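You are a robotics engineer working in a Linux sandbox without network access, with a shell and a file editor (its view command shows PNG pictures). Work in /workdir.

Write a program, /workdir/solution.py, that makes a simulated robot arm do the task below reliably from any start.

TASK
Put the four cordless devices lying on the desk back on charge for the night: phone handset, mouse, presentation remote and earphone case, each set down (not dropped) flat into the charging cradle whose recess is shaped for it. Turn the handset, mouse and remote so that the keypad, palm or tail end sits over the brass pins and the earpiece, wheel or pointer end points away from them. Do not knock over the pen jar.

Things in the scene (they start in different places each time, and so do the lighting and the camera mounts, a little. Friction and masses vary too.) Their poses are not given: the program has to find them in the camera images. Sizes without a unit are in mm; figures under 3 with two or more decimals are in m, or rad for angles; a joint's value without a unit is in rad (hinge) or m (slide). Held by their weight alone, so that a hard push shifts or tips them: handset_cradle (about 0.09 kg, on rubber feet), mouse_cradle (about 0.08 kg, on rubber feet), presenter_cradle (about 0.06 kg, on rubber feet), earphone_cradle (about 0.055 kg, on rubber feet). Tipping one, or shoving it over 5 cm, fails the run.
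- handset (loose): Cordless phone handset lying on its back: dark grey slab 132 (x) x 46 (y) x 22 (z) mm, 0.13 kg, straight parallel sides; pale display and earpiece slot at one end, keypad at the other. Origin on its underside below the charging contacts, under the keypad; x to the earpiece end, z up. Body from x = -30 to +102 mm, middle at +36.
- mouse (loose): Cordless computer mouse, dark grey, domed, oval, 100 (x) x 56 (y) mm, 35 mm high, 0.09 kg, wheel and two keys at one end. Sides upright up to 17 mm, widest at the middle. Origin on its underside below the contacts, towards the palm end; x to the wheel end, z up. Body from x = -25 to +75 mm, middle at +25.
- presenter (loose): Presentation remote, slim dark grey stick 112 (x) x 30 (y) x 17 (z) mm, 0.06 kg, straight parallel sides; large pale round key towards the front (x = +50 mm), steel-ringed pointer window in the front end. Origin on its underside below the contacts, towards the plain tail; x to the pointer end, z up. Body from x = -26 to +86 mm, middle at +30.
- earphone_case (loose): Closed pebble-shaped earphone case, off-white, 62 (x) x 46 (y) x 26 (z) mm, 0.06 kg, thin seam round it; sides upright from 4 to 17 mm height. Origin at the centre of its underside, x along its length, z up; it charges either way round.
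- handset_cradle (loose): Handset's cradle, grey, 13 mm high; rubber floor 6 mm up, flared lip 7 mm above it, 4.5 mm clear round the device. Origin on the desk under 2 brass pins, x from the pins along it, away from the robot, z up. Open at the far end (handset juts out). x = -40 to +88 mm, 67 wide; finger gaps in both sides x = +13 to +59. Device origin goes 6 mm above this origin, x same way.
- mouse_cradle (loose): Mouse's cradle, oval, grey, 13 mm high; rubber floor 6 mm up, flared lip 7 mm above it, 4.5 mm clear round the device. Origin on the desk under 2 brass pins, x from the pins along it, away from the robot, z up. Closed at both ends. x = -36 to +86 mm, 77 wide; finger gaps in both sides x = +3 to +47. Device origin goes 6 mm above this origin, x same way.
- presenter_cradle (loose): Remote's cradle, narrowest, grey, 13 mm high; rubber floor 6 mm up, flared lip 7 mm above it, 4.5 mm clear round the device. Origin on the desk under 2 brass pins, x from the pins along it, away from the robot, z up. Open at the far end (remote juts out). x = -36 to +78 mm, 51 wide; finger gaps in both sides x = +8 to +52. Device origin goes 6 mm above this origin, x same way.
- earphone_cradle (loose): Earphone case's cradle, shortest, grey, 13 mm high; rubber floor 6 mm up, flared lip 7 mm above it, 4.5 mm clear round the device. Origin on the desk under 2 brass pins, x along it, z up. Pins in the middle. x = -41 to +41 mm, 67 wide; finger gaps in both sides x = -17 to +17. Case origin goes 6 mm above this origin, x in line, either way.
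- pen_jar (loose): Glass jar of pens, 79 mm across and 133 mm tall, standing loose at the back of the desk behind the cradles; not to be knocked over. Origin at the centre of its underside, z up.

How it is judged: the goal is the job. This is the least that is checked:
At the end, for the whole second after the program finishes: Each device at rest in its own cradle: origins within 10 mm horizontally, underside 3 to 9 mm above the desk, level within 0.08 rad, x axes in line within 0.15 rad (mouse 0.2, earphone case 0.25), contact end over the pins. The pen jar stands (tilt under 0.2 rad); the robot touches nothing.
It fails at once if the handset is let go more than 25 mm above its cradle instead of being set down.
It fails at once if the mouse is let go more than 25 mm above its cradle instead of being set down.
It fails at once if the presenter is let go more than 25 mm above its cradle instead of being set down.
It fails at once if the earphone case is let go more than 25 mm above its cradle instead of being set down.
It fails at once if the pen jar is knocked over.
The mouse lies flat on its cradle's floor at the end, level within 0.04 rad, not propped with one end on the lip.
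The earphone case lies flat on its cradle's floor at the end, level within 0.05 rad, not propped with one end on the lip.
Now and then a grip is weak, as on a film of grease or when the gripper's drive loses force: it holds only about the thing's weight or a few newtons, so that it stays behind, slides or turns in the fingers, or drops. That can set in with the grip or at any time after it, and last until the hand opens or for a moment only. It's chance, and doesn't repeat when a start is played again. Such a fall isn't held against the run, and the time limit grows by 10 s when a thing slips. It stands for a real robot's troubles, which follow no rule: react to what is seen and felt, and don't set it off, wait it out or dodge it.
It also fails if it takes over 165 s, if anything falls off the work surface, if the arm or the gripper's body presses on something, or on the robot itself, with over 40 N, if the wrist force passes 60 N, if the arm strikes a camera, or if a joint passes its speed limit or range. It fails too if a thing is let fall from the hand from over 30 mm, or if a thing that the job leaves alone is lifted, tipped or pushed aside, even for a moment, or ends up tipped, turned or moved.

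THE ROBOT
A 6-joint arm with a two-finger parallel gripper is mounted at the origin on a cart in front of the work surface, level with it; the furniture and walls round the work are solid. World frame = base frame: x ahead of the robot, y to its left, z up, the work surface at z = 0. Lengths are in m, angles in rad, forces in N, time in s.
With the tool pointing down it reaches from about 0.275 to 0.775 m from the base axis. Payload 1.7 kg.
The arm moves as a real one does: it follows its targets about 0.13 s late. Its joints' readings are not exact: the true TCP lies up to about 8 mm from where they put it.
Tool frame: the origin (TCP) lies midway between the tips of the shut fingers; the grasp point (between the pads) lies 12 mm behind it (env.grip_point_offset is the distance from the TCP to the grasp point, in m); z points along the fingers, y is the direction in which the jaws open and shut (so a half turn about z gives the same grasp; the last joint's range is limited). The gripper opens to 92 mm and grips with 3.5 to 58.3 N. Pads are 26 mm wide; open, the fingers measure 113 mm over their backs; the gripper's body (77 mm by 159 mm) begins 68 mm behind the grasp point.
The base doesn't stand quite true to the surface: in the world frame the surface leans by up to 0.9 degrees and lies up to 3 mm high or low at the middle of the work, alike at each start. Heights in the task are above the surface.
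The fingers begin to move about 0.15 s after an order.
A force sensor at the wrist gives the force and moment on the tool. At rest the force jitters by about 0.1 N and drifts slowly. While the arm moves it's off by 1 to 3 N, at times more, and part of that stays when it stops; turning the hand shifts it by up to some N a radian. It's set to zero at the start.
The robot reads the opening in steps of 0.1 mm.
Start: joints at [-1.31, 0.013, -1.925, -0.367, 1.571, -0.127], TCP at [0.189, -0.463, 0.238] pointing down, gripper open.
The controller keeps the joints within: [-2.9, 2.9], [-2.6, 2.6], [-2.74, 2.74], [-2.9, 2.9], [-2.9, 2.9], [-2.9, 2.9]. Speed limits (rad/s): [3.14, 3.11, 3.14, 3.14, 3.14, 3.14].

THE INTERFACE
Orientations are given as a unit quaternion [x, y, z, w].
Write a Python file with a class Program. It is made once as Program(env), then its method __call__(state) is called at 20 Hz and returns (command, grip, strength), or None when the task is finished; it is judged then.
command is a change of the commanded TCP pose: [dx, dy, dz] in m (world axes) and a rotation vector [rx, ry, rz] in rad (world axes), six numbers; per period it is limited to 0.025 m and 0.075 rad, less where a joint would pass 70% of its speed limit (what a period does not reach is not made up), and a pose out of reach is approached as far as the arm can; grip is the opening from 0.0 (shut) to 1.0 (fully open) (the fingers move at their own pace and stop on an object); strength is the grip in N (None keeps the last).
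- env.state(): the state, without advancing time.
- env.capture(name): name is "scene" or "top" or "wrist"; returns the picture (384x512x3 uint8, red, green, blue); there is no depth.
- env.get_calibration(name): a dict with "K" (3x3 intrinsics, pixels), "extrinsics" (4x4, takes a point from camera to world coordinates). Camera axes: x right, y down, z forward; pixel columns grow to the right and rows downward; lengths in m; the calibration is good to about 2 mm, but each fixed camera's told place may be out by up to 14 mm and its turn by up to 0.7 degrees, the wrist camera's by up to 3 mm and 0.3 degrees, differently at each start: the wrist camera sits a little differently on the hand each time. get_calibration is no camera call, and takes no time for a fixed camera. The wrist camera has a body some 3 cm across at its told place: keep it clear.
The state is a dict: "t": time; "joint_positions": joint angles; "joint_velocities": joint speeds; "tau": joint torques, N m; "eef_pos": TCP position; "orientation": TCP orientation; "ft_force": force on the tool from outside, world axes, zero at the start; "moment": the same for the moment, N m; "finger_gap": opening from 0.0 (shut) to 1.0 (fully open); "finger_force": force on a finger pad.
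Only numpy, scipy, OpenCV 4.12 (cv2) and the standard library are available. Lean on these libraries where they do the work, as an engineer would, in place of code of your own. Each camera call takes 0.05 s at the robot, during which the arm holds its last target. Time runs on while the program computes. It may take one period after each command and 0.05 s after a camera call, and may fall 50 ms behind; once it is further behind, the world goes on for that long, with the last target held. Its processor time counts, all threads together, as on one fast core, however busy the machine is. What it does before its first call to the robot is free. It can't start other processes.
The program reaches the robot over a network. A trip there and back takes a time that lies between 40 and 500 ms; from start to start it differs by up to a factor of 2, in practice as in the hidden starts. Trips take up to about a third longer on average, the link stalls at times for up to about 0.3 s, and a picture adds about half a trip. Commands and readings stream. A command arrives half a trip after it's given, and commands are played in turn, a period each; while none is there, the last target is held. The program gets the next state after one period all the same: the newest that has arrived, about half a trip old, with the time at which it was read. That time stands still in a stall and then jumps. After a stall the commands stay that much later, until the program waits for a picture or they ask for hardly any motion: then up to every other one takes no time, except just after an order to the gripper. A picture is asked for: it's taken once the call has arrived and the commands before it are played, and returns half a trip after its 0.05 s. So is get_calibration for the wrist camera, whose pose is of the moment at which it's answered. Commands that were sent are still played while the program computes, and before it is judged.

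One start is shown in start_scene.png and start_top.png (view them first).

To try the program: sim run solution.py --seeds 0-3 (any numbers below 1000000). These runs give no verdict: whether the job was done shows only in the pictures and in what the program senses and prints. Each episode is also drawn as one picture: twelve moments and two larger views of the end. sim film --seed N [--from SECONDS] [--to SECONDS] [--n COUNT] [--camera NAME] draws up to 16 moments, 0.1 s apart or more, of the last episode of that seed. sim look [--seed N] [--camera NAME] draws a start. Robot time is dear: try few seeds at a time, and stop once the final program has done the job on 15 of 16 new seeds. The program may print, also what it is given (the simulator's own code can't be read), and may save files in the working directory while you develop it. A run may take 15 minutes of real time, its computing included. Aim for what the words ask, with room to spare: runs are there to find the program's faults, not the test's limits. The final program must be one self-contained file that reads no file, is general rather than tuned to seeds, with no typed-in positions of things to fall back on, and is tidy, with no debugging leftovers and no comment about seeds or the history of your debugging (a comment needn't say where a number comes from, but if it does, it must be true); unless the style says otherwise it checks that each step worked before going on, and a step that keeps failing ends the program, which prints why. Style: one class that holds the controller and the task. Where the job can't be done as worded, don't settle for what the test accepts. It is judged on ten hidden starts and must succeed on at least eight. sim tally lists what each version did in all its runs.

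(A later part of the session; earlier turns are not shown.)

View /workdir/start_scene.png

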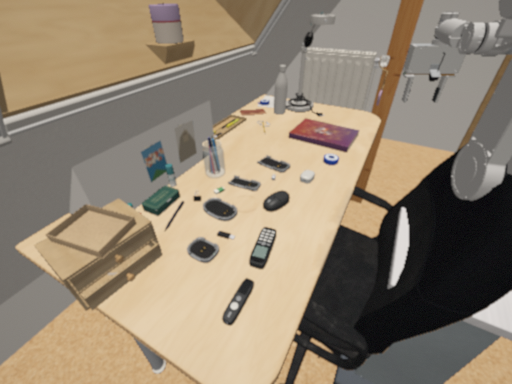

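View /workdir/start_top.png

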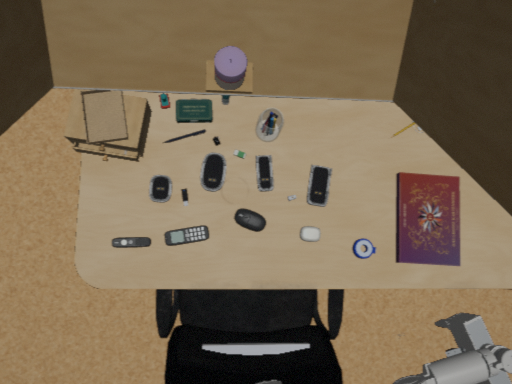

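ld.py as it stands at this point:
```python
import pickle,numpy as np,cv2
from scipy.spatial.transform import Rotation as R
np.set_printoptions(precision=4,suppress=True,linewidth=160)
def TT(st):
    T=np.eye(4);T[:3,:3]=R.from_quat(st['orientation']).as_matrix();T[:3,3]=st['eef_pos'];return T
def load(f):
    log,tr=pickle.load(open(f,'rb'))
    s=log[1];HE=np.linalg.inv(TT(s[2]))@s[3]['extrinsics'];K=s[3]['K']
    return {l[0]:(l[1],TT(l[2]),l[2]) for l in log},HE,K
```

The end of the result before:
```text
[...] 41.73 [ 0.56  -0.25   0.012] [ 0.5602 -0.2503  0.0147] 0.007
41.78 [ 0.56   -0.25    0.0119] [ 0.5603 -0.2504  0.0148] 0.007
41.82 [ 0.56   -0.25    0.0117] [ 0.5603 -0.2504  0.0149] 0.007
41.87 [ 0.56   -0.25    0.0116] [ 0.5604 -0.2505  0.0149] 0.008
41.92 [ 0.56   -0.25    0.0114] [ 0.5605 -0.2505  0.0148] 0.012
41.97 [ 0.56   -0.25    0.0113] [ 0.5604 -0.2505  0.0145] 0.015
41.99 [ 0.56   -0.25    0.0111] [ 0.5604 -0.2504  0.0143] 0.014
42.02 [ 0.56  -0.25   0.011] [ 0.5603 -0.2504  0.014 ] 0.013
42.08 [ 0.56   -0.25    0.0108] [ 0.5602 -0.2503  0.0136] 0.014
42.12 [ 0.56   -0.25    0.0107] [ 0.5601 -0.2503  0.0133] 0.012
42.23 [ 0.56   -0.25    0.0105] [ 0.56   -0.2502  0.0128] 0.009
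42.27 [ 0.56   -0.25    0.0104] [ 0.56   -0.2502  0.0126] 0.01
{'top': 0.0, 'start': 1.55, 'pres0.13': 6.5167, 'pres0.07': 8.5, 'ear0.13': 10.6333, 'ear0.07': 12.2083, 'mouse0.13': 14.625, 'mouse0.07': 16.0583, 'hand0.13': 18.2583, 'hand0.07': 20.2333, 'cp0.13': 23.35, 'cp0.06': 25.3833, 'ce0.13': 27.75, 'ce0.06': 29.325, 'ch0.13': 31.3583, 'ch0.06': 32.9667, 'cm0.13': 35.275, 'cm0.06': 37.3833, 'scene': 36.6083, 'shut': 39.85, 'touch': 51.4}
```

```bash
cd /workdir; cat > vis.py <<'E'
from types import SimpleNamespace

import cv2
import numpy as np
from scipy.optimize import least_squares
from scipy.spatial.transform import Rotation

MM = 1e-3

# ---------------------------------------------------------------------------------------------
# Geometry
# ---------------------------------------------------------------------------------------------


def frame(position=(0, 0, 0), rotvec=(0, 0, 0)):
    pose = np.eye(4)
    pose[:3, :3] = Rotation.from_rotvec(rotvec).as_matrix()
    pose[:3, 3] = position
    return pose


def transform(pose, points):
    return points @ pose[:3, :3].T + pose[:3, 3]


def project(K, points):
    return points[:, :2] / points[:, 2:] * K.diagonal()[:2] + K[:2, 2]


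def heading(pose):
    return np.arctan2(pose[1, 0], pose[0, 0])


def wrap(angle):
    return (angle + np.pi) % (2 * np.pi) - np.pi


def resample(loop, count, measure=None):
    """Points spread evenly round a closed polygon, by the length along `measure` if given."""
    measure = loop if measure is None else measure
    run = np.r_[0, np.cumsum(np.linalg.norm(np.roll(measure, -1, 0) - measure, axis=1))]
    at = (np.arange(count) + 0.5) / count * run[-1]
    return np.column_stack([np.interp(at, run, np.r_[column, column[0]]) for column in loop.T])


def oval(x, y, z, half_length, half_width, power, spacing=3.0):
    """A level superellipse, given in mm, as points in m running anticlockwise seen from above."""
    angle = np.linspace(0, 2 * np.pi, 200, endpoint=False)
    c, s = np.cos(angle), np.sin(angle)
    r = (np.abs(c) ** power + np.abs(s) ** power) ** (-1 / power)
    loop = np.column_stack([x + half_length * r * c, y + half_width * r * s, np.full_like(c, z)])
    return resample(loop, 4 * max(3, round(1.7 * (half_length + half_width) / spacing / 2))) * MM
E
cat > bun.py <<'E'
from ld import *
from vis import *
import copy,sys
def ring(z,x,a,b,n,cnt=72):
    ang=np.linspace(0,2*np.pi,cnt,endpoint=False);c,s=np.cos(ang),np.sin(ang)
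    r=(abs(c)**n+abs(s)**n)**(-1/n)
    return np.column_stack([x+a*r*c,b*r*s,0*c+z])*MM
def mark(x,y,z,a,b,n,cnt):
    p=ring(z,x,a,b,n,200);p[:,1]+=y*MM;return resample(p,cnt)
def keys(p): return [(p['kx']-p['kp']*i,p['ky']*j,p['kz'],p['ka'],p['kb'],12,1,12) for i in range(4) for j in(-1,0,1)]
def cr(p): return [(p['rx'],0,0,p['ra'],p['rb'],p['rn'],-1,90)]+[(p['px'],s*6,p['pz'],p['pr'],p['pr'],2,1,12) for s in(-1,1)]
def crr(p): return [(-5,p['ox'],p['oa'],p['ob'],p['on']),(0,p['ox'],p['oa'],p['ob'],p['on']),(7,p['lx'],p['la'],p['lb'],p['ln'])]
M={
'hand':(dict(n=6,z0=3,z1=17,ta=63,tb=20,tz=22,dx=26,da=18.3,db=16.3,dz=22.3,cx=-4,cr=6.6,kx=-16.5,kp=11.6,ky=12.5,kz=23,ka=3.8,kb=5.2),
  lambda p:[(p['z0'],0,66,23,p['n']),(p['z1'],0,66,23,p['n']),(p['tz'],0,p['ta'],p['tb'],p['n'])],
  lambda p:[(p['dx'],0,p['dz'],p['da'],p['db'],30,1,40),(p['cx'],0,p['kz'],p['cr'],p['cr'],2,1,12)]+keys(p)),
'pres':(dict(n=5,z0=3,z1=11,ta=53,tb=12,tz=17,dx=20,dr=8.5,dz=17.7,cx=1,cr=6,sx=41,sa=6,sb=2.5,sz=17.3),
  lambda p:[(p['z0'],0,56,15,p['n']),(p['z1'],0,56,15,p['n']),(p['tz'],0,p['ta'],p['tb'],p['n'])],
  lambda p:[(p['dx'],0,p['dz'],p['dr'],p['dr'],2,1,24),(p['cx'],0,p['dz'],p['cr'],p['cr'],2,1,16),(p['sx'],0,p['sz'],p['sa'],p['sb'],12,1,16)]),
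'mouse':(dict(n=2.6,z0=3,z1=17,mx=-2,ma=43,mb=24,tx=-5,ta=28,tb=16,wx=28,wz=32,wa=7,wb=3.2),
  lambda p:[(p['z0'],0,50,28,p['n']),(p['z1'],0,50,28,p['n']),(26,p['mx'],p['ma'],p['mb'],p['n']),(32,p['tx'],p['ta'],p['tb'],p['n'])],
  lambda p:[(p['wx'],0,p['wz'],p['wa'],p['wb'],12,1,20)]),
'ear':(dict(n=3.2,z0=4,z1=17,ma=29,mb=21,ta=24,tb=16),
  lambda p:[(p['z0'],0,31,23,p['n']),(p['z1'],0,31,23,p['n']),(22,0,p['ma'],p['mb'],p['n']),(25.5,0,p['ta'],p['tb'],p['n'])],lambda p:[]),
'ch':(dict(rx=-10,ra=58.5,rb=25.5,rn=7,px=-36,pz=.3,pr=2.3,ox=-12,oa=64,ob=33.5,on=7,lx=-12,la=64,lb=33.5,ln=7),crr,cr),
'cp':(dict(rx=-7,ra=52,rb=17.7,rn=6,px=-30,pz=.3,pr=2.3,ox=-9,oa=57,ob=25.5,on=6,lx=-9,la=57,lb=25.5,ln=6),crr,cr),
'cm':(dict(rx=0,ra=52.7,rb=30.5,rn=2.6,px=-25,pz=.3,pr=2.3,ox=0,oa=61,ob=38.5,on=2.6,lx=0,la=61,lb=38.5,ln=2.6),crr,cr),
'ce':(dict(rx=0,ra=34,rb=25.7,rn=3.2,px=0,pz=.3,pr=2.3,ox=0,oa=41,ob=33.5,on=3.2,lx=0,la=41,lb=33.5,ln=3.2),crr,cr)}
def proj(K,P,k1=0):
    x=P[:,:2]/P[:,2:];return x*(1+k1*(x**2).sum(1,keepdims=True))*K.diagonal()[:2]+K[:2,2]
def normals(uv):
    t=np.roll(uv,-1,0)-np.roll(uv,1,0);t/=np.linalg.norm(t,axis=1,keepdims=True);n=np.c_[t[:,1],-t[:,0]]
    return n*np.sign(((uv-uv.mean(0))*n).sum())
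def model(name,p,C,K,k1=0):
    pts=np.vstack([ring(*r) for r in M[name][1](p)]);uv=proj(K,transform(C,pts),k1)
    h=uv[cv2.convexHull(uv.astype('f'),returnPoints=False)[:,0]]
    return h,[(proj(K,transform(C,mark(*m[:6],m[7])),k1),m[6]) for m in M[name][2](p)]
def find(img,uv,n,sign,reach):
    s=np.arange(-reach-1,reach+1.01,.5);g=(uv[:,None]+n[:,None]*s[:,None]).astype('f')
    v=cv2.remap(img,g[...,0],g[...,1],cv2.INTER_LINEAR,borderMode=cv2.BORDER_REPLICATE);d=v[:,2:]-v[:,:-2];s=s[1:-1]
    sc=np.where(sign[:,None]==0,np.linalg.norm(d,axis=2)/1.7,-sign[:,None]*d.mean(2)).clip(0)
    i=(sc*np.exp(-.5*(s/reach)**2))[:,1:-1].argmax(1)+1;r=np.arange(len(uv));a,b,c=sc[r,i-1],sc[r,i],sc[r,i+1]
    off=s[i]+.5*np.clip(.5*(a-c)/np.minimum(a-2*b+c,-1e-6),-1,1)
    return uv+n*off[:,None],b
def fmask(gap,HE,K):
    m=np.zeros((384,512),'uint8');Ci=np.linalg.inv(HE)
    for s in(-1,1):
        for zs,w in(((3,-62),13),((-58,-85),50)):
            P=np.array([[x,s*(gap/2+y),z] for x in(-20,16) for y in(-2.5,w) for z in zs])*MM
            cv2.fillConvexPoly(m,cv2.convexHull(proj(K,transform(Ci,P)).astype('int32')),1)
    m[:3]=m[-3:]=1;m[:,:3]=m[:,-3:]=1
    return m
def observe(name,p,C,K,img,mask,reach,k1=0):
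    h,ms=model(name,p,C,K,k1);out=[]
    for uv,sg in [(resample(h,120),0 if name=='ear' or name[0]=='c' else -1)]+ms:
        n=normals(uv);e,st=find(img,uv,n,np.full(len(uv),sg),reach)
        i=uv.round().astype(int);ok=(mask[i[:,1].clip(0,383),i[:,0].clip(0,511)]==0)&(st>3)
        out.append((e,n,ok))
    return out
def resid(name,p,C,K,obs,k1=0):
    h,ms=model(name,p,C,K,k1);e,n,ok=obs[0]
    w=.3 if name[0]=='c' else 1
    r=[w*((h@n.T).max(0)-(e*n).sum(1))[ok]]
    for (uv,_),(e,n,ok) in zip(ms,obs[1:]): r.append(((uv-e)*n).sum(1)[ok])
    return np.concatenate(r)
def draw(img,name,p,C,K,k1=0,S=3):
    h,ms=model(name,p,C,K,k1)
    for uv in [h]+[m[0] for m in ms]: cv2.polylines(img,[(((uv+.5)*S-.5)*16).astype('int32')],True,(0,255,0),1,cv2.LINE_AA,4)
def prep(im): return cv2.GaussianBlur(im.astype('f'),(0,0),.7)
def fitpose(name,p,T0,views,K,k1=0,sig=(20,20,20,.005,.005,.3),reaches=(14,8,4,2.5)):
    x=np.zeros(6);sig=np.array(sig)*[MM,MM,MM,1,1,1];P=lambda x:T0@frame(x[:3]*sig[:3],x[3:]*sig[3:])
    for reach in reaches:
        obs=[observe(name,p,np.linalg.inv(E)@P(x),K,im,m,reach,k1) for im,E,m in views]
        f=lambda x:np.concatenate([resid(name,p,np.linalg.inv(E)@P(x),K,o,k1) for (im,E,m),o in zip(views,obs)]+[x*.5])
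        s=least_squares(f,x,loss='cauchy',f_scale=reach/5,max_nfev=10);x=s.x
    return P(x),np.median(abs(s.fun))
if __name__=='__main__':
    V,HE,K=load('d/p1.pkl')
    off=dict(pres=(-10,9,0),ear=(-10,0,0),mouse=(-11,-7,.04),hand=(-15,-1,0),cp=(8,17,.09),ce=(3,20,.13),ch=(18,19,-.04),cm=(6,18,.04))
    tiles=[];poses={}
    for n,(dx,dy,a) in off.items():
        tags=[n+'0.13',n+('0.06' if n[0]=='c' else '0.07')]
        T=V[tags[1]][1];c=transform(T,np.array([dx,dy,0])*MM);c[2]=0 if n[0]=='c' else -.006
        T0=frame(c,(0,0,heading(T)+a))
        vs=[(prep(V[t][0]),V[t][1]@HE,fmask(92,HE,K)) for t in tags]
        P,e=fitpose(n,M[n][0],T0,vs[1:],K)
        P2,e2=fitpose(n,M[n][0],P,vs[:1],K);poses[n]=P
        print(n,P[:3,3],heading(P),e,(P2-P)[:3,3]*1000,e2)
        im=cv2.resize(V[tags[1]][0][...,::-1],None,fx=3,fy=3,interpolation=cv2.INTER_CUBIC);draw(im,n,M[n][0],np.linalg.inv(vs[1][1])@P,K);tiles.append(im[200:1100,540:1100])
    cv2.imwrite('m.png',np.vstack([np.hstack(tiles[:4]),np.hstack(tiles[4:])]));pickle.dump(poses,open('d/poses0.pkl','wb'))
E
python3 bun.py
```

View /workdir/m.png

```text
pres [ 0.4541 -0.3114 -0.0079] 1.171952194887725 0.1394920054858062 [ 0.1578 -0.126   0.127 ] 0.14251233981581346
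ear [ 0.4822 -0.1575 -0.0059] 1.3105279110030883 0.15525878497751933 [ 0.6503 -0.1311  1.5094] 0.08047656156279004
mouse [ 0.4978  0.035  -0.0058] 1.754055033456958 0.21251058104765264 [0.8636 0.2835 1.0858] 0.1408307967399054
hand [ 0.4861  0.2078 -0.0083] 1.1814917614439293 0.3657936193527589 [0.9631 0.5571 0.9833] 0.3041420657480671
cp [ 0.6244  0.3025 -0.0009] 0.08936363059863918 0.24869180553997838 [-0.3688 -1.3717 -1.3799] 0.2237613298974068
ce [ 0.6382  0.1372 -0.002 ] 0.15222520242007315 0.19012273229159127 [0.0619 0.6128 0.4595] 0.18028145631718606
ch [ 0.6849 -0.0168 -0.0008] -0.044856997478585466 0.16719139874631925 [-0.3753  0.3931 -0.6721] 0.13883973923476312
cm [ 0.6379 -0.1839 -0.0034] 0.05726634597770814 0.3498789161909388 [ 1.4289 -0.0692  2.862 ] 0.2210845022698294
```

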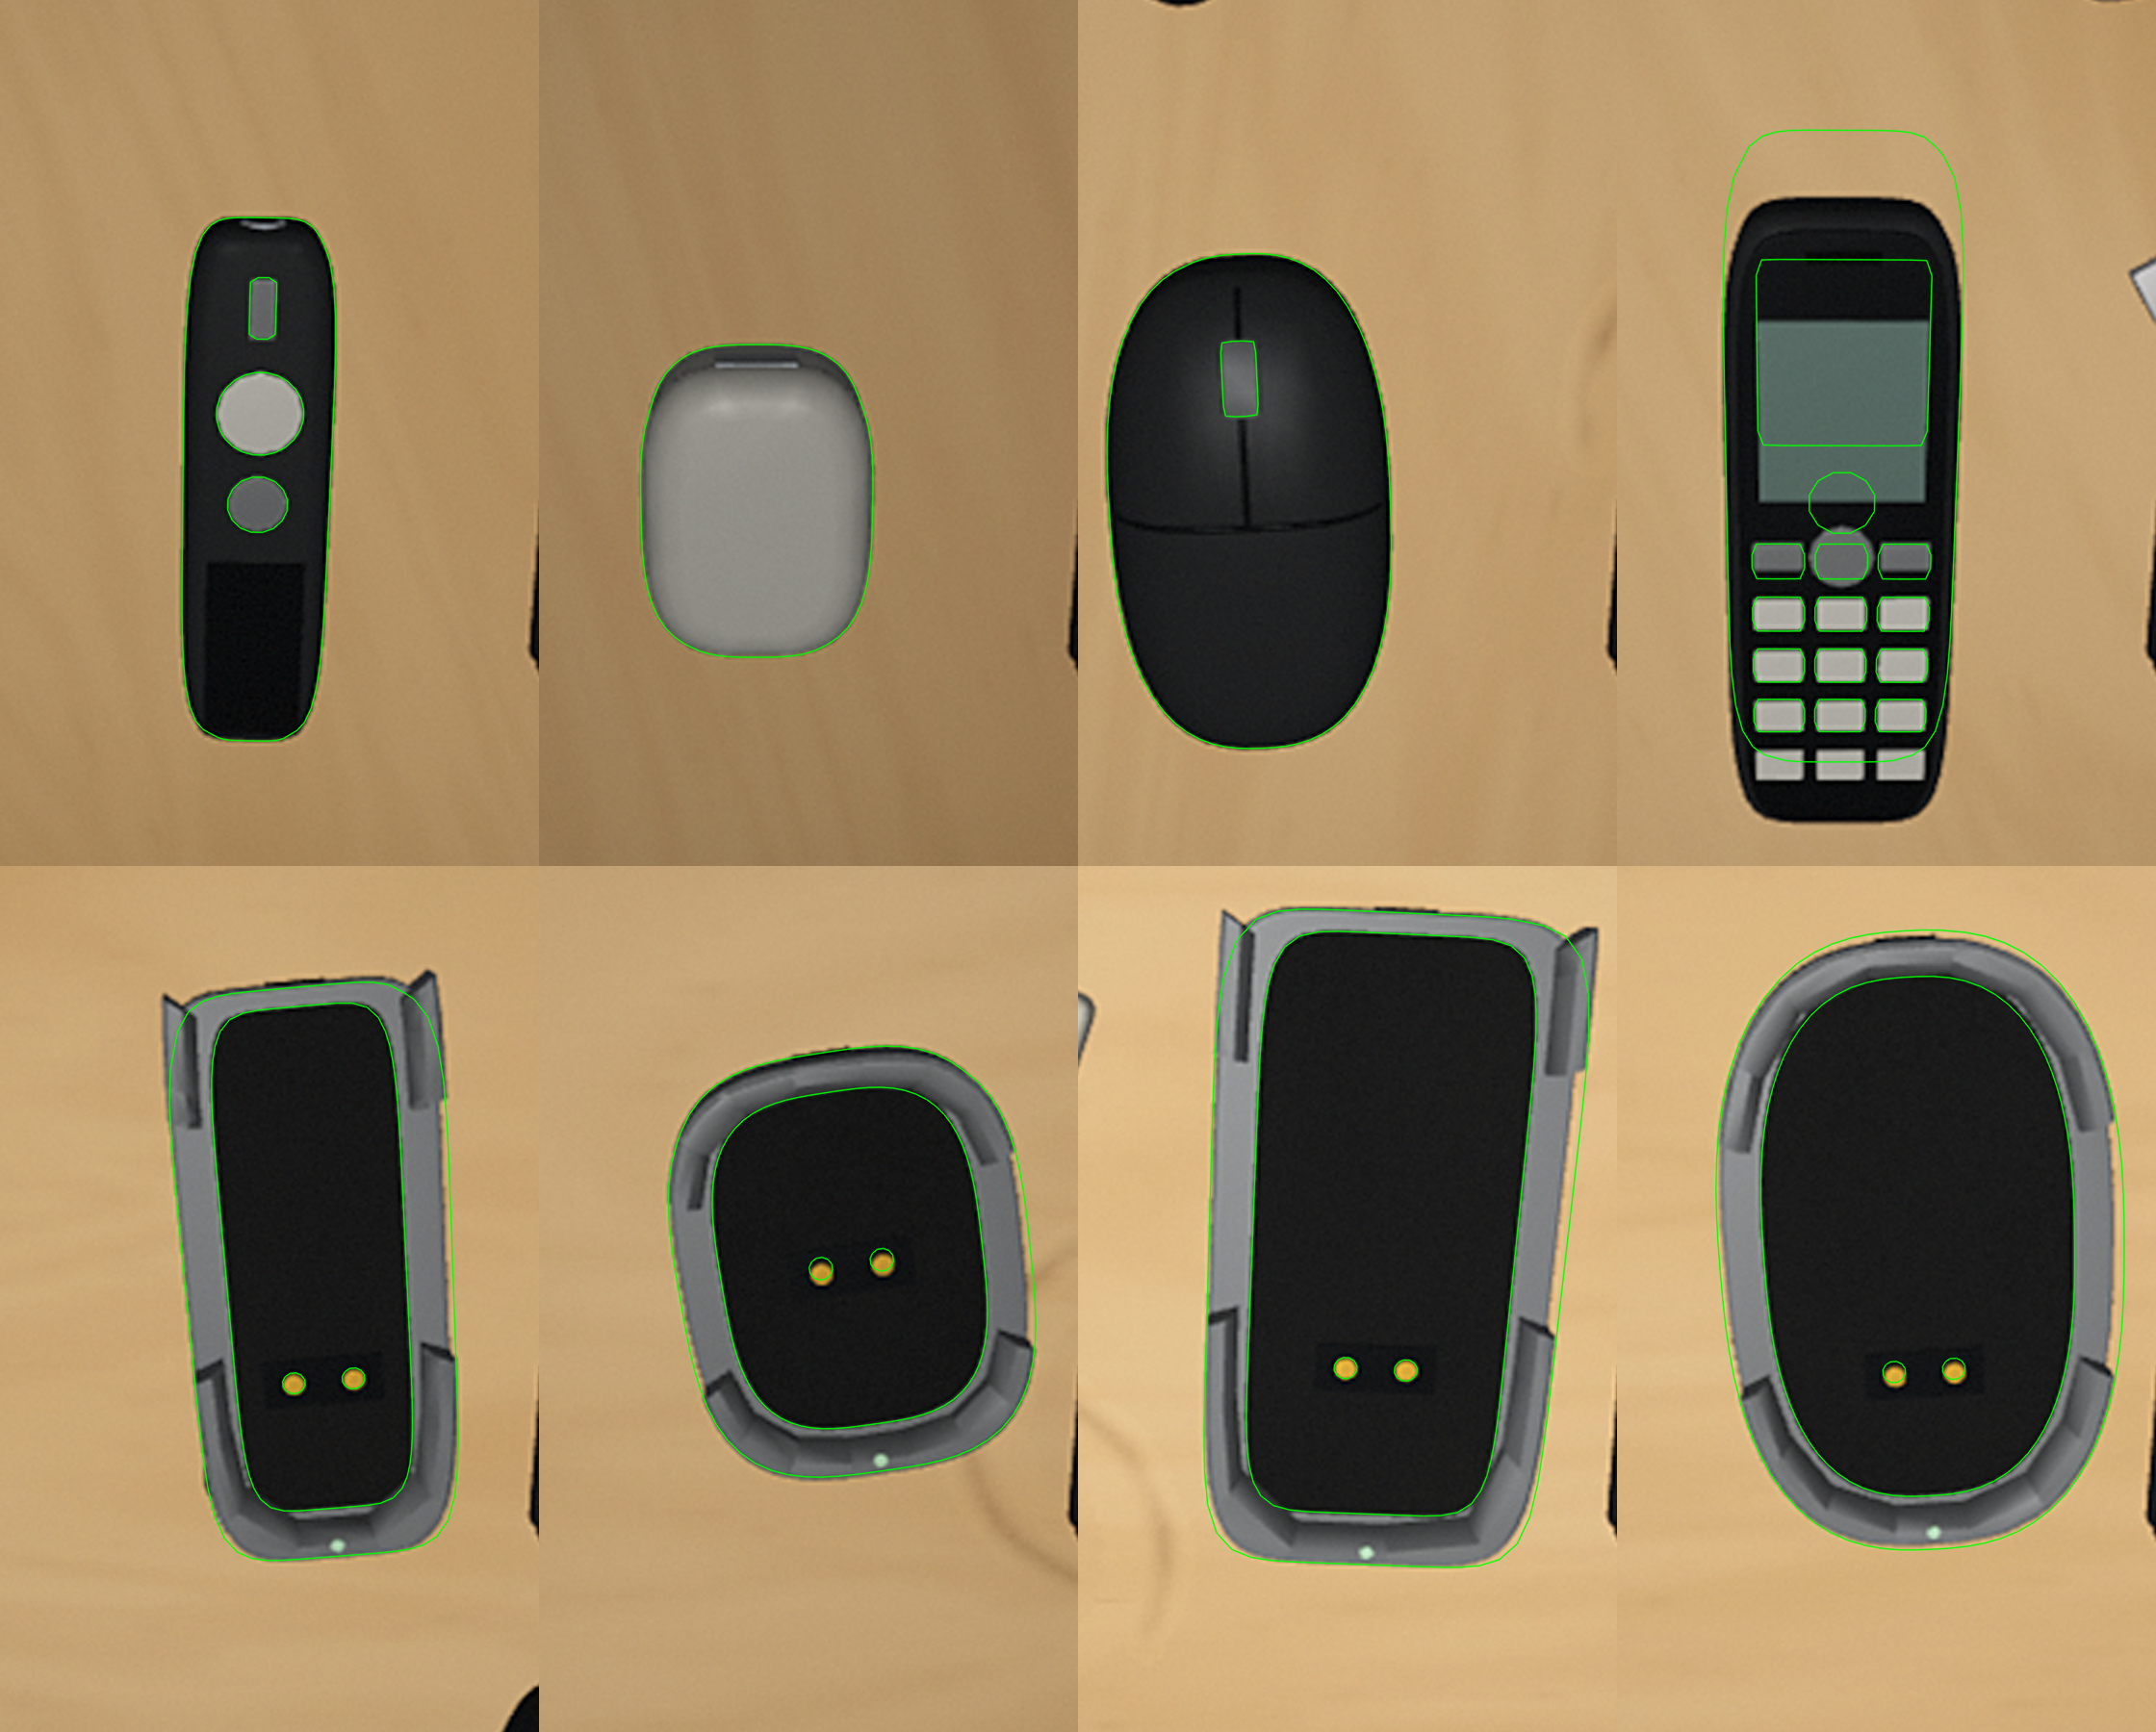

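```bash
cd /workdir; sed -i 's/hand=(-15,-1,0)/hand=(-24,-1,0)/' bun.py; python3 bun.py | grep hand
cat > common3.txt <<'E'
    def settle(s):
        yield from s.wait(14)
        for i in range(30):
            if np.linalg.norm(s.st['eef_pos']-s.p)<.001 and np.abs(s.st['joint_velocities']).max()<.006: break
            yield np.zeros(6)
    def shot(s,tag):
        im=s.env.capture('wrist'); st=s.env.state(); s.log.append((tag,im,st,None,s.p.copy()))
        print(tag,round(st['t'],2),(st['eef_pos']-s.p)*1000,st['ft_force'],round(st['finger_gap']*92,2),round(st['finger_force'],1))
    def begin(s):
        s.log.append(('top',None,s.st,None,None)); s.log.append(('start',None,s.env.state(),s.env.get_calibration('wrist'),None))
        s.P=pickle.load(open('d/poses0.pkl','rb'))
        yield from s.move([.42,-.29,.18],0,v=.4)
E
cat base.txt common3.txt > probe3.py; cat >> probe3.py <<'E'
    def run(s):
        yield from s.begin()
        for n in ['pres','ear','mouse','hand','cp','ce','ch','cm']:
            P=s.P[n];a=np.arctan2(P[1,0],P[0,0])
            for i,(dx,dy,z,da) in enumerate([(0,0,.055,0),(-.05,.07,.09,0),(-.05,-.07,.09,0),(0,0,.13,.9 if n[0]=='c' else -1.2)]):
                c=P[:3,3]+P[:3,:3]@[dx,dy,0];c[2]=z
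                yield from s.move(c,a+da); yield from s.settle(); s.shot(n+'_%d'%i)
OUT='d/p3.pkl'
E
cat base.txt common3.txt > probe4.py; cat >> probe4.py <<'E'
    def run(s):
        yield from s.begin()
        for n,cn,w in [('pres','cp',30),('ear','ce',46),('mouse','cm',56),('hand','ch',46)]:
            P=s.P[n];a=np.arctan2(P[1,0],P[0,0]);C=s.P[cn];b=np.arctan2(C[1,0],C[0,0])
            s.g=(w+24)/92;s.f=20
            yield from s.move([*P[:2,3],.06],a)
            yield from s.move([*P[:2,3],-.002],a,v=.08); yield from s.settle(); s.shot(n+'_open')
            s.g=0; yield from s.wait(24); s.shot(n+'_shut')
            yield from s.move([*P[:2,3],.055],a,v=.1); yield from s.wait(5); s.shot(n+'_lift')
            yield from s.move([*C[:2,3],.055],b); yield from s.settle(); s.shot(n+'_over')
            yield from s.move([*C[:2,3],.016],b,v=.06); yield from s.settle(); s.shot(n+'_low')
            s.f=5
            yield from s.move([*C[:2,3],.007],b,v=.015); yield from s.wait(14)
            f0=s.st['ft_force'][2]
            for i in range(90):
                if s.st['ft_force'][2]-f0>2: break
                s.p[2]-=.0001; yield np.array([0,0,-.0001,0,0,0])
            yield from s.wait(16); s.shot(n+'_down')
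            s.g=(w+16)/92; yield from s.wait(12)
            yield from s.move([*C[:2,3],.055],b,v=.1); s.g=1; yield from s.settle(); s.shot(n+'_seat')
OUT='d/p4.pkl'
E
sim run probe3.py --seeds 0 | cut -c1-120; sim run probe4.py --seeds 0; python3 -c "
from ld import *
V,HE,K=load('d/p4.pkl')
o=np.vstack([np.hstack([V[n+'_'+k][0][...,::-1] for k in ('lift','low','down','seat')]) for n in ('pres','ear','mouse','hand')])
cv2.imwrite('m.png',(255*(o/255.)**.7).astype('uint8'))
"
```

View /workdir/m.png

```text
hand [ 0.4816  0.1967 -0.0086] 1.1857570388309362 0.32025669410322166 [0.9062 0.4262 0.7071] 0.28056099445918115
seed 0: ran (91.05 s)
  peaks (forces smoothed over 0.04 s; joint_speed as a share of its limit): {'wrist_N': 1.23, 'joint_speed': 0.42}
  printed:
    pres_0 4.77 [ 0.0482 -0.2088  0.4316] [-0.7904 -0.7648 -0.0422] 92.04 0.0
    pres_1 7.09 [ 0.0283 -0.1127  0.1232] [-0.6381 -0.6604 -0.0768] 92.04 0.0
    pres_2 9.86 [ 0.0435 -0.2421  0.4741] [-0.9122 -0.9564  0.009 ] 92.04 0.0
    pres_3 13.24 [ 0.0729 -0.1958  0.4788] [-0.5111 -0.157   0.0003] 92.04 0.0
    ear_0 16.68 [ 0.027  -0.3017  0.479 ] [-0.5096 -0.8523  0.1833] 92.04 0.0
    ear_1 18.98 [ 0.1244 -0.1849  0.467 ] [-0.4307 -0.8931 -0.0573] 92.04 0.0
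    ear_2 21.41 [ 0.0236 -0.1851  0.5002] [-0.7367 -0.5856  0.2748] 92.04 0.0
    ear_3 24.79 [ 0.0754 -0.2682  0.4841] [-0.5344 -0.3739 -0.055 ] 92.04 0.0
    mouse_0 28.42 [ 0.0394 -0.323   0.4148] [-0.5656 -0.9721  0.2498] 92.04 0.0
    mouse_1 30.91 [ 0.0271 -0.1441  0.3086] [-0.301  -0.9744  0.2531] 92.04 0.0
    mouse_2 33.49 [ 0.0072 -0.2343  0.4531] [-0.3871 -1.0111  0.3122] 92.04 0.0
    mouse_3 36.65 [ 0.073  -0.2535  0.4734] [-0.622 -0.479  0.063] 92.04 0.0
    hand_0 39.17 [ 0.2144 -0.3922  0.6611] [-0.7166 -0.6422  0.0082] 92.04 0.0
    hand_1 41.52 [ 0.0028 -0.1112  0.4414] [-0.4449 -0.6152  0.0537] 92.04 0.0
    hand_2 43.84 [ 0.0231 -0.2113  0.4551] [-0.8622 -0.6362  0.2148] 92.04 0.0
    hand_3 47.1 [ 0.0436 -0.2194  0.4497] [-0.577  -0.2302  0.1   ] 92.04 0.0
    cp_0 49.7 [ 0.1155 -0.1525  0.7955] [-0.6141 -0.3274  0.2498] 92.04 0.0
    cp_1 51.7 [-0.0768  0.1601  0.8772] [-0.607  -0.2277  0.1558] 92.04 0.0
    cp_2 54.01 [-0.0354  0.0864  0.5348] [-0.6964 -0.1671  0.0609] 92.04 0.0
    cp_3 56.95 [ 0.0897 -0.2049  0.5098] [-0.631  -0.8261  0.107 ] 92.04 0.0
    ce_0 59.88 [ 0.0404 -0.2445  0.3556] [-0.492  -0.0161  0.1451] 92.04 0.0
    ce_1 62.27 [ 0.143  -0.2048  0.6652] [-0.4962 -0.1171  0.0642] 92.04 0.0
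    ce_2 64.78 [ 0.1101 -0.2719  0.6286] [-0.7784 -0.0785  0.2848] 92.04 0.0
    ce_3 67.78 [ 0.0254 -0.2374  0.4182] [-0.48   -0.7465  0.2825] 92.04 0.0
    ch_0 70.89 [ 0.0395 -0.2099  0.3502] [-0.6539  0.1802  0.335 ] 92.04 0.0
    ch_1 73.31 [ 0.1908 -0.2867  0.5916] [-0.5303 -0.1293  0.2281] 92.04 0.0
    ch_2 75.66 [ 0.0827 -0.2696  0.5051] [-0.5399  0.083   0.1241] 92.04 0.0
    ch_3 78.65 [ 0.122  -0.2181  0.5244] [-0.6233 -0.6613  0.2541] 92.04 0.0
    cm_0 81.62 [ 0.1005 -0.2158  0.6011] [-0.5996 -0.0763  0.1742] 92.04 0.0
    cm_1 83.97 [ 0.0532 -0.2425  0.4629] [-0.6575 -0.028   0.1562] 92.04 0.0
    cm_2 86.53 [ 0.1707 -0.0708  0.6021] [-0.6674 -0.0374 -0.009 ] 92.04 0.0
    cm_3 89.52 [ 0.1094 -0.2177  0.5406] [-0.826  -0.7183  0.01  ] 92.04 0.0
seed 0 drawn, picture: /workdir/pics/film_13_0.png
1 run
seed 0: ran (97.73 s, 0.06 s of it while the program computed)
  peaks (forces smoothed over 0.04 s; joint_speed as a share of its limit): {'wrist_N': 9.02, 'joint_speed': 0.42}
  printed:
    pres_open 6.04 [ 0.1077 -0.2542  0.5758] [-0.6408 -0.8885  0.1042] 54.01 0.0
    pres_shut 7.96 [ 0.2965 -0.0882  0.5413] [-1.0713 -0.5679  1.3442] 27.93 20.0
    pres_lift 9.86 [-0.3036  0.4526 -0.0888] [-0.7688 -0.9931 -0.8055] 27.93 19.9
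    pres_over 15.29 [ 0.0662 -0.3711  0.3463] [-0.7924 -0.2227 -0.5656] 27.93 19.9
    pres_low 17.77 [-0.4098 -0.1432 -0.0027] [-0.7573 -0.3181 -0.5127] 27.93 19.9
    pres_down 21.48 [0.7017 0.3022 1.6954] [-4.329  -1.6949  7.4735] 28.34 5.3
    pres_seat 24.48 [ 0.0958 -0.4056  0.4066] [-0.5333 -0.2233 -0.1958] 92.04 0.0
    ear_open 30.45 [ 0.0699 -0.327   0.5535] [-0.5738 -0.8437  0.0883] 69.98 0.0
    ear_shut 32.49 [ 0.0847 -0.3128  0.5574] [-0.3817 -0.8548  0.4298] 45.04 20.0
    ear_lift 34.33 [-0.2991 -0.1031  0.3752] [-0.5401 -0.812  -0.5977] 45.04 20.0
    ear_over 38.08 [ 0.0831 -0.2005  0.4795] [-0.6805 -0.4073 -0.3036] 45.04 20.0
    ear_low 40.6 [-0.1832 -0.2491  0.2303] [-0.6244  0.0352 -0.2283] 45.04 20.0
    ear_down 45.29 [ 0.9989 -0.1444  1.7988] [-5.2209 -1.0171  8.0078] 45.35 5.0
    ear_seat 48.29 [ 0.0043 -0.2473  0.3837] [-0.5242 -0.2253  0.0547] 92.04 0.0
    mouse_open 52.98 [ 0.1538 -0.2205  0.5983] [-0.3588 -1.1856  0.0377] 79.98 0.0
    mouse_shut 54.94 [ 0.2436 -0.2094  0.6081] [-0.9636 -1.1876  1.9909] 54.63 20.0
    mouse_lift 56.66 [-0.7456 -0.1567 -0.0619] [-0.191  -0.9546 -0.8803] 54.63 19.9
    mouse_over 60.48 [ 0.0053 -0.2805  0.3651] [-0.8246  0.0685 -0.9378] 54.63 19.9
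    mouse_low 62.92 [-0.3553 -0.1359 -0.0272] [-0.6538 -0.0485 -0.5661] 54.63 19.9
    mouse_down 69.08 [ 0.967  -0.6107  1.8571] [-4.9139  1.4068  7.9824] 54.93 5.2
    mouse_seat 72.02 [ 0.0036 -0.253   0.421 ] [-0.6179 -0.1319  0.1311] 92.04 0.0
    hand_open 77.39 [ 0.0851 -0.1315  0.5803] [-0.6948 -0.5718  0.2861] 69.98 0.0
    hand_shut 79.28 [-0.0631 -0.1014  0.3065] [-0.9383 -0.7467  0.7601] 44.53 20.0
    hand_lift 81.13 [-0.495  -0.2201  0.0348] [-0.5865 -0.7121 -1.3274] 44.53 20.0
    hand_over 84.53 [ 0.1267 -0.1773  0.7413] [-0.6295  0.0922 -1.1984] 44.53 20.0
    hand_low 87.11 [-0.0819 -0.1977  0.2304] [-0.5156 -0.037  -1.0937] 44.53 20.0
    hand_down 93.17 [ 0.9386 -0.2255  1.7672] [-5.0502  0.3373  7.3392] 44.73 5.0
    hand_seat 96.13 [ 0.0794 -0.1704  0.6951] [-0.6663 -0.0817  0.2736] 92.04 0.0
seed 0 drawn, picture: /workdir/pics/film_14_0.png
1 run
```

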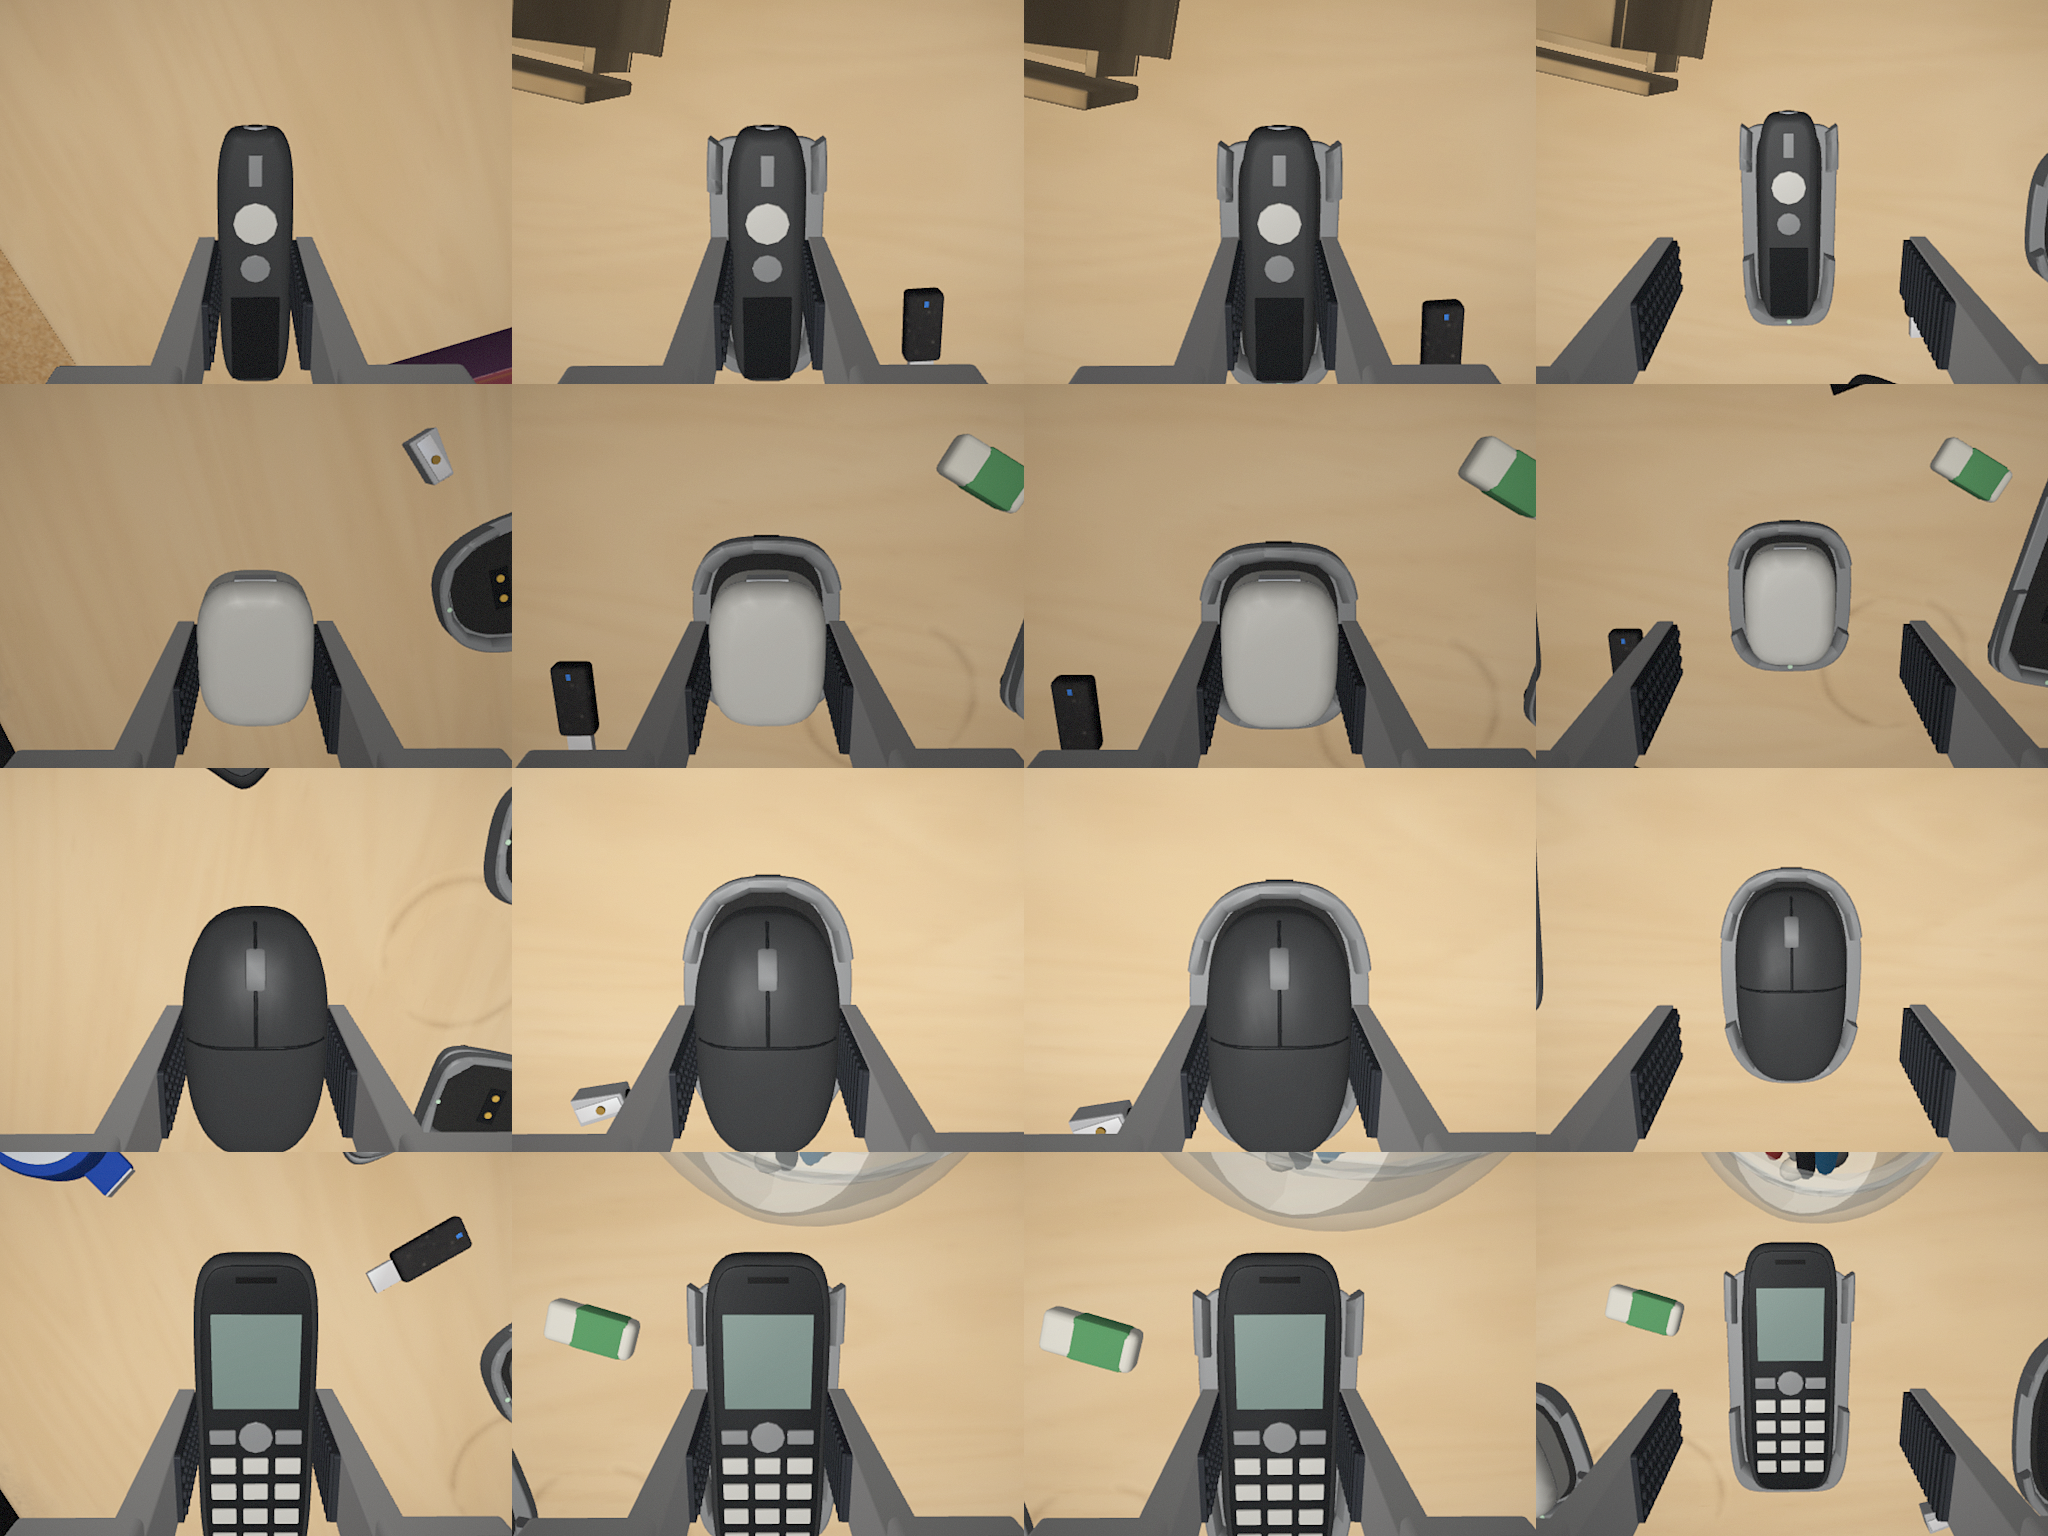

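```bash
cd /workdir; cat > bun2.py <<'E'
from bun import *
V,HE,K=load('d/p3.pkl');V4,_,_=load('d/p4.pkl');poses=pickle.load(open('d/poses0.pkl','rb'))
names=list(poses);FM=fmask(92,HE,K)
views={n:[(prep(V[f'{n}_{i}'][0]),V[f'{n}_{i}'][1],FM) for i in range(4)] for n in names}
for n in names[:4]:
    for k in('open',):
        im,T,st=V4[n+'_'+k];views[n].append((prep(im),T,fmask(st['finger_gap']*92,HE,K)))
fixed={'px','z0'}
P={n:dict(M[n][0]) for n in names};g=np.zeros(8) # cam xyz, rot, k1, df
def cam(g):
    K2=K.copy();K2[0,0]*=1+g[7];K2[1,1]*=1+g[7]
    return frame(g[:3]*MM)@HE@frame((0,0,0),g[3:6]*.01),K2,g[6]
free={n:[k for k in P[n] if k not in fixed] for n in names}
from scipy.sparse import lil_matrix
for it,reach in enumerate((6,4,2.5,2)):
    H,K2,k1=cam(g)
    obs={n:[observe(n,P[n],np.linalg.inv(T@H)@poses[n],K2,im,m,reach,k1) for im,T,m in views[n]] for n in names}
    def rn(n,g,x):
        H,K2,k1=cam(g);p=dict(P[n]);p.update({k:P[n][k]+v for k,v in zip(free[n],x[6:])});Q=poses[n]@frame(x[:3]*MM,x[3:6]*.01)
        r=np.concatenate([resid(n,p,np.linalg.inv(T@H)@Q,K2,o,k1) for (im,T,m),o in zip(views[n],obs[n])])
        return np.r_[r,[(p[k]-M[n][0][k])*.25 for k in free[n]]]
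    xs={n:np.zeros(6+len(free[n])) for n in names}
    for gn in range(4):
        tot=8+sum(map(len,xs.values()));A=np.zeros((tot,tot));b=np.zeros(tot);o=8;rs=[]
        for n in names:
            x=xs[n];r=rn(n,g,x);J=np.column_stack([(rn(n,g+1e-4*e,x)-r)/1e-4 for e in np.eye(8)]+[(rn(n,g,x+1e-3*e)-r)/1e-3 for e in np.eye(len(x))])
            w=1/(1+(r/(reach/5))**2);w[-len(free[n]):]=1;ix=np.r_[:8,o:o+len(x)];A[np.ix_(ix,ix)]+=J.T@(J*w[:,None]);b[ix]-=J.T@(w*r);o+=len(x);rs.append(np.median(abs(r)))
        pw=np.array([.1,.1,1e4,1,1,1,1,1]);A[:8,:8]+=np.diag(pw);b[:8]-=pw*g
        d=np.linalg.solve(A+np.eye(tot)*1e-2,b);g=g+d[:8];o=8
        for n in names: xs[n]=xs[n]+d[o:o+len(xs[n])];o+=len(xs[n])
    for n in names:
        x=xs[n];poses[n]=poses[n]@frame(x[:3]*MM,x[3:6]*.01)
        for k,v in zip(free[n],x[6:]):P[n][k]+=v
    print(g,np.array(rs))
for n in names: print(n,poses[n][:3,3]*1000,poses[n][:3,2],{k:round(float(v),2) for k,v in P[n].items()})
pickle.dump((P,poses,g),open('d/bundle.pkl','wb'))
E
time python3 bun2.py
```

```text
[ 2.3653 -1.8568  0.     -0.0522  0.6071  0.1371  0.002   0.0002] [0.2094 0.2419 0.3174 0.2471 0.1996 0.1292 0.1707 0.1553]
[ 2.4527 -1.891  -0.     -0.0588  0.6169  0.1326  0.0012  0.0013] [0.18   0.2402 0.2949 0.192  0.1981 0.1186 0.1671 0.1487]
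[ 2.4688 -1.9226 -0.     -0.0547  0.6285  0.1237  0.0004  0.002 ] [0.1762 0.2328 0.2876 0.179  0.1714 0.1127 0.1386 0.1353]
[ 2.4443 -1.9435 -0.     -0.0485  0.6375  0.1155  0.0006  0.0019] [0.1757 0.2461 0.2757 0.1721 0.1482 0.1085 0.1304 0.1321]
pres [ 455.0961 -309.2694   -8.678 ] [-0.0137 -0.0062  0.9999] {'n': 4.97, 'z0': 3.0, 'z1': 12.23, 'ta': 54.92, 'tb': 14.15, 'tz': 15.67, 'dx': 20.09, 'dr': 8.24, 'dz': 18.06, 'cx': 1.1, 'cr': 5.77, 'sx': 41.0, 'sa': 5.93, 'sb': 2.41, 'sz': 17.73}
ear [ 483.2297 -155.2678   -5.9326] [-0.0073  0.0507  0.9987] {'n': 3.17, 'z0': 4.0, 'z1': 17.67, 'ma': 28.69, 'mb': 21.53, 'ta': 24.0, 'tb': 16.0}
mouse [497.9163  38.3286  -3.7709] [-0.0111  0.0469  0.9988] {'n': 2.68, 'z0': 3.0, 'z1': 16.09, 'mx': 0.86, 'ma': 47.04, 'mb': 25.04, 'tx': -5.0, 'ta': 28.0, 'tb': 16.0, 'wx': 31.54, 'wz': 32.65, 'wa': 6.79, 'wb': 3.07}
hand [481.9613 198.5704  -5.289 ] [ 0.0047 -0.0025  1.    ] {'n': 5.96, 'z0': 3.0, 'z1': 15.56, 'ta': 65.62, 'tb': 22.75, 'tz': 18.21, 'dx': 28.07, 'da': 17.98, 'db': 15.98, 'dz': 22.7, 'cx': -1.4, 'cr': 6.26, 'kx': -13.8, 'kp': 11.47, 'ky': 12.46, 'kz': 23.16, 'ka': 3.54, 'kb': 4.9}
cp [627.2615 303.1695   2.0036] [0.0039 0.0022 1.    ] {'rx': -7.27, 'ra': 50.89, 'rb': 17.36, 'rn': 6.75, 'px': -30.0, 'pz': 0.68, 'pr': 2.09, 'ox': -8.73, 'oa': 56.56, 'ob': 25.45, 'on': 8.03, 'lx': -8.88, 'la': 56.59, 'lb': 22.61, 'ln': 6.48}
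ce [640.359  137.9056   1.4616] [-0.0056 -0.0061  1.    ] {'rx': 0.9, 'ra': 34.31, 'rb': 25.35, 'rn': 3.15, 'px': 0.0, 'pz': 0.83, 'pr': 2.08, 'ox': -0.05, 'oa': 41.63, 'ob': 33.36, 'on': 3.18, 'lx': -0.06, 'la': 40.64, 'lb': 30.51, 'ln': 3.99}
ch [687.6389 -16.2775   0.2647] [ 0.0094 -0.0072  0.9999] {'rx': -10.07, 'ra': 57.88, 'rb': 25.38, 'rn': 6.91, 'px': -36.0, 'pz': 0.78, 'pr': 2.1, 'ox': -12.02, 'oa': 63.93, 'ob': 33.54, 'on': 7.2, 'lx': -12.37, 'la': 63.01, 'lb': 30.64, 'ln': 7.67}
cm [ 640.3787 -183.764    -0.4852] [ 0.0022 -0.0113  0.9999] {'rx': 0.86, 'ra': 53.1, 'rb': 30.36, 'rn': 2.68, 'px': -25.0, 'pz': 0.86, 'pr': 2.1, 'ox': -0.16, 'oa': 60.62, 'ob': 38.36, 'on': 2.7, 'lx': 0.12, 'la': 59.73, 'lb': 35.53, 'ln': 3.1}

real	0m8.652s
user	0m10.794s
sys	0m0.088s
```

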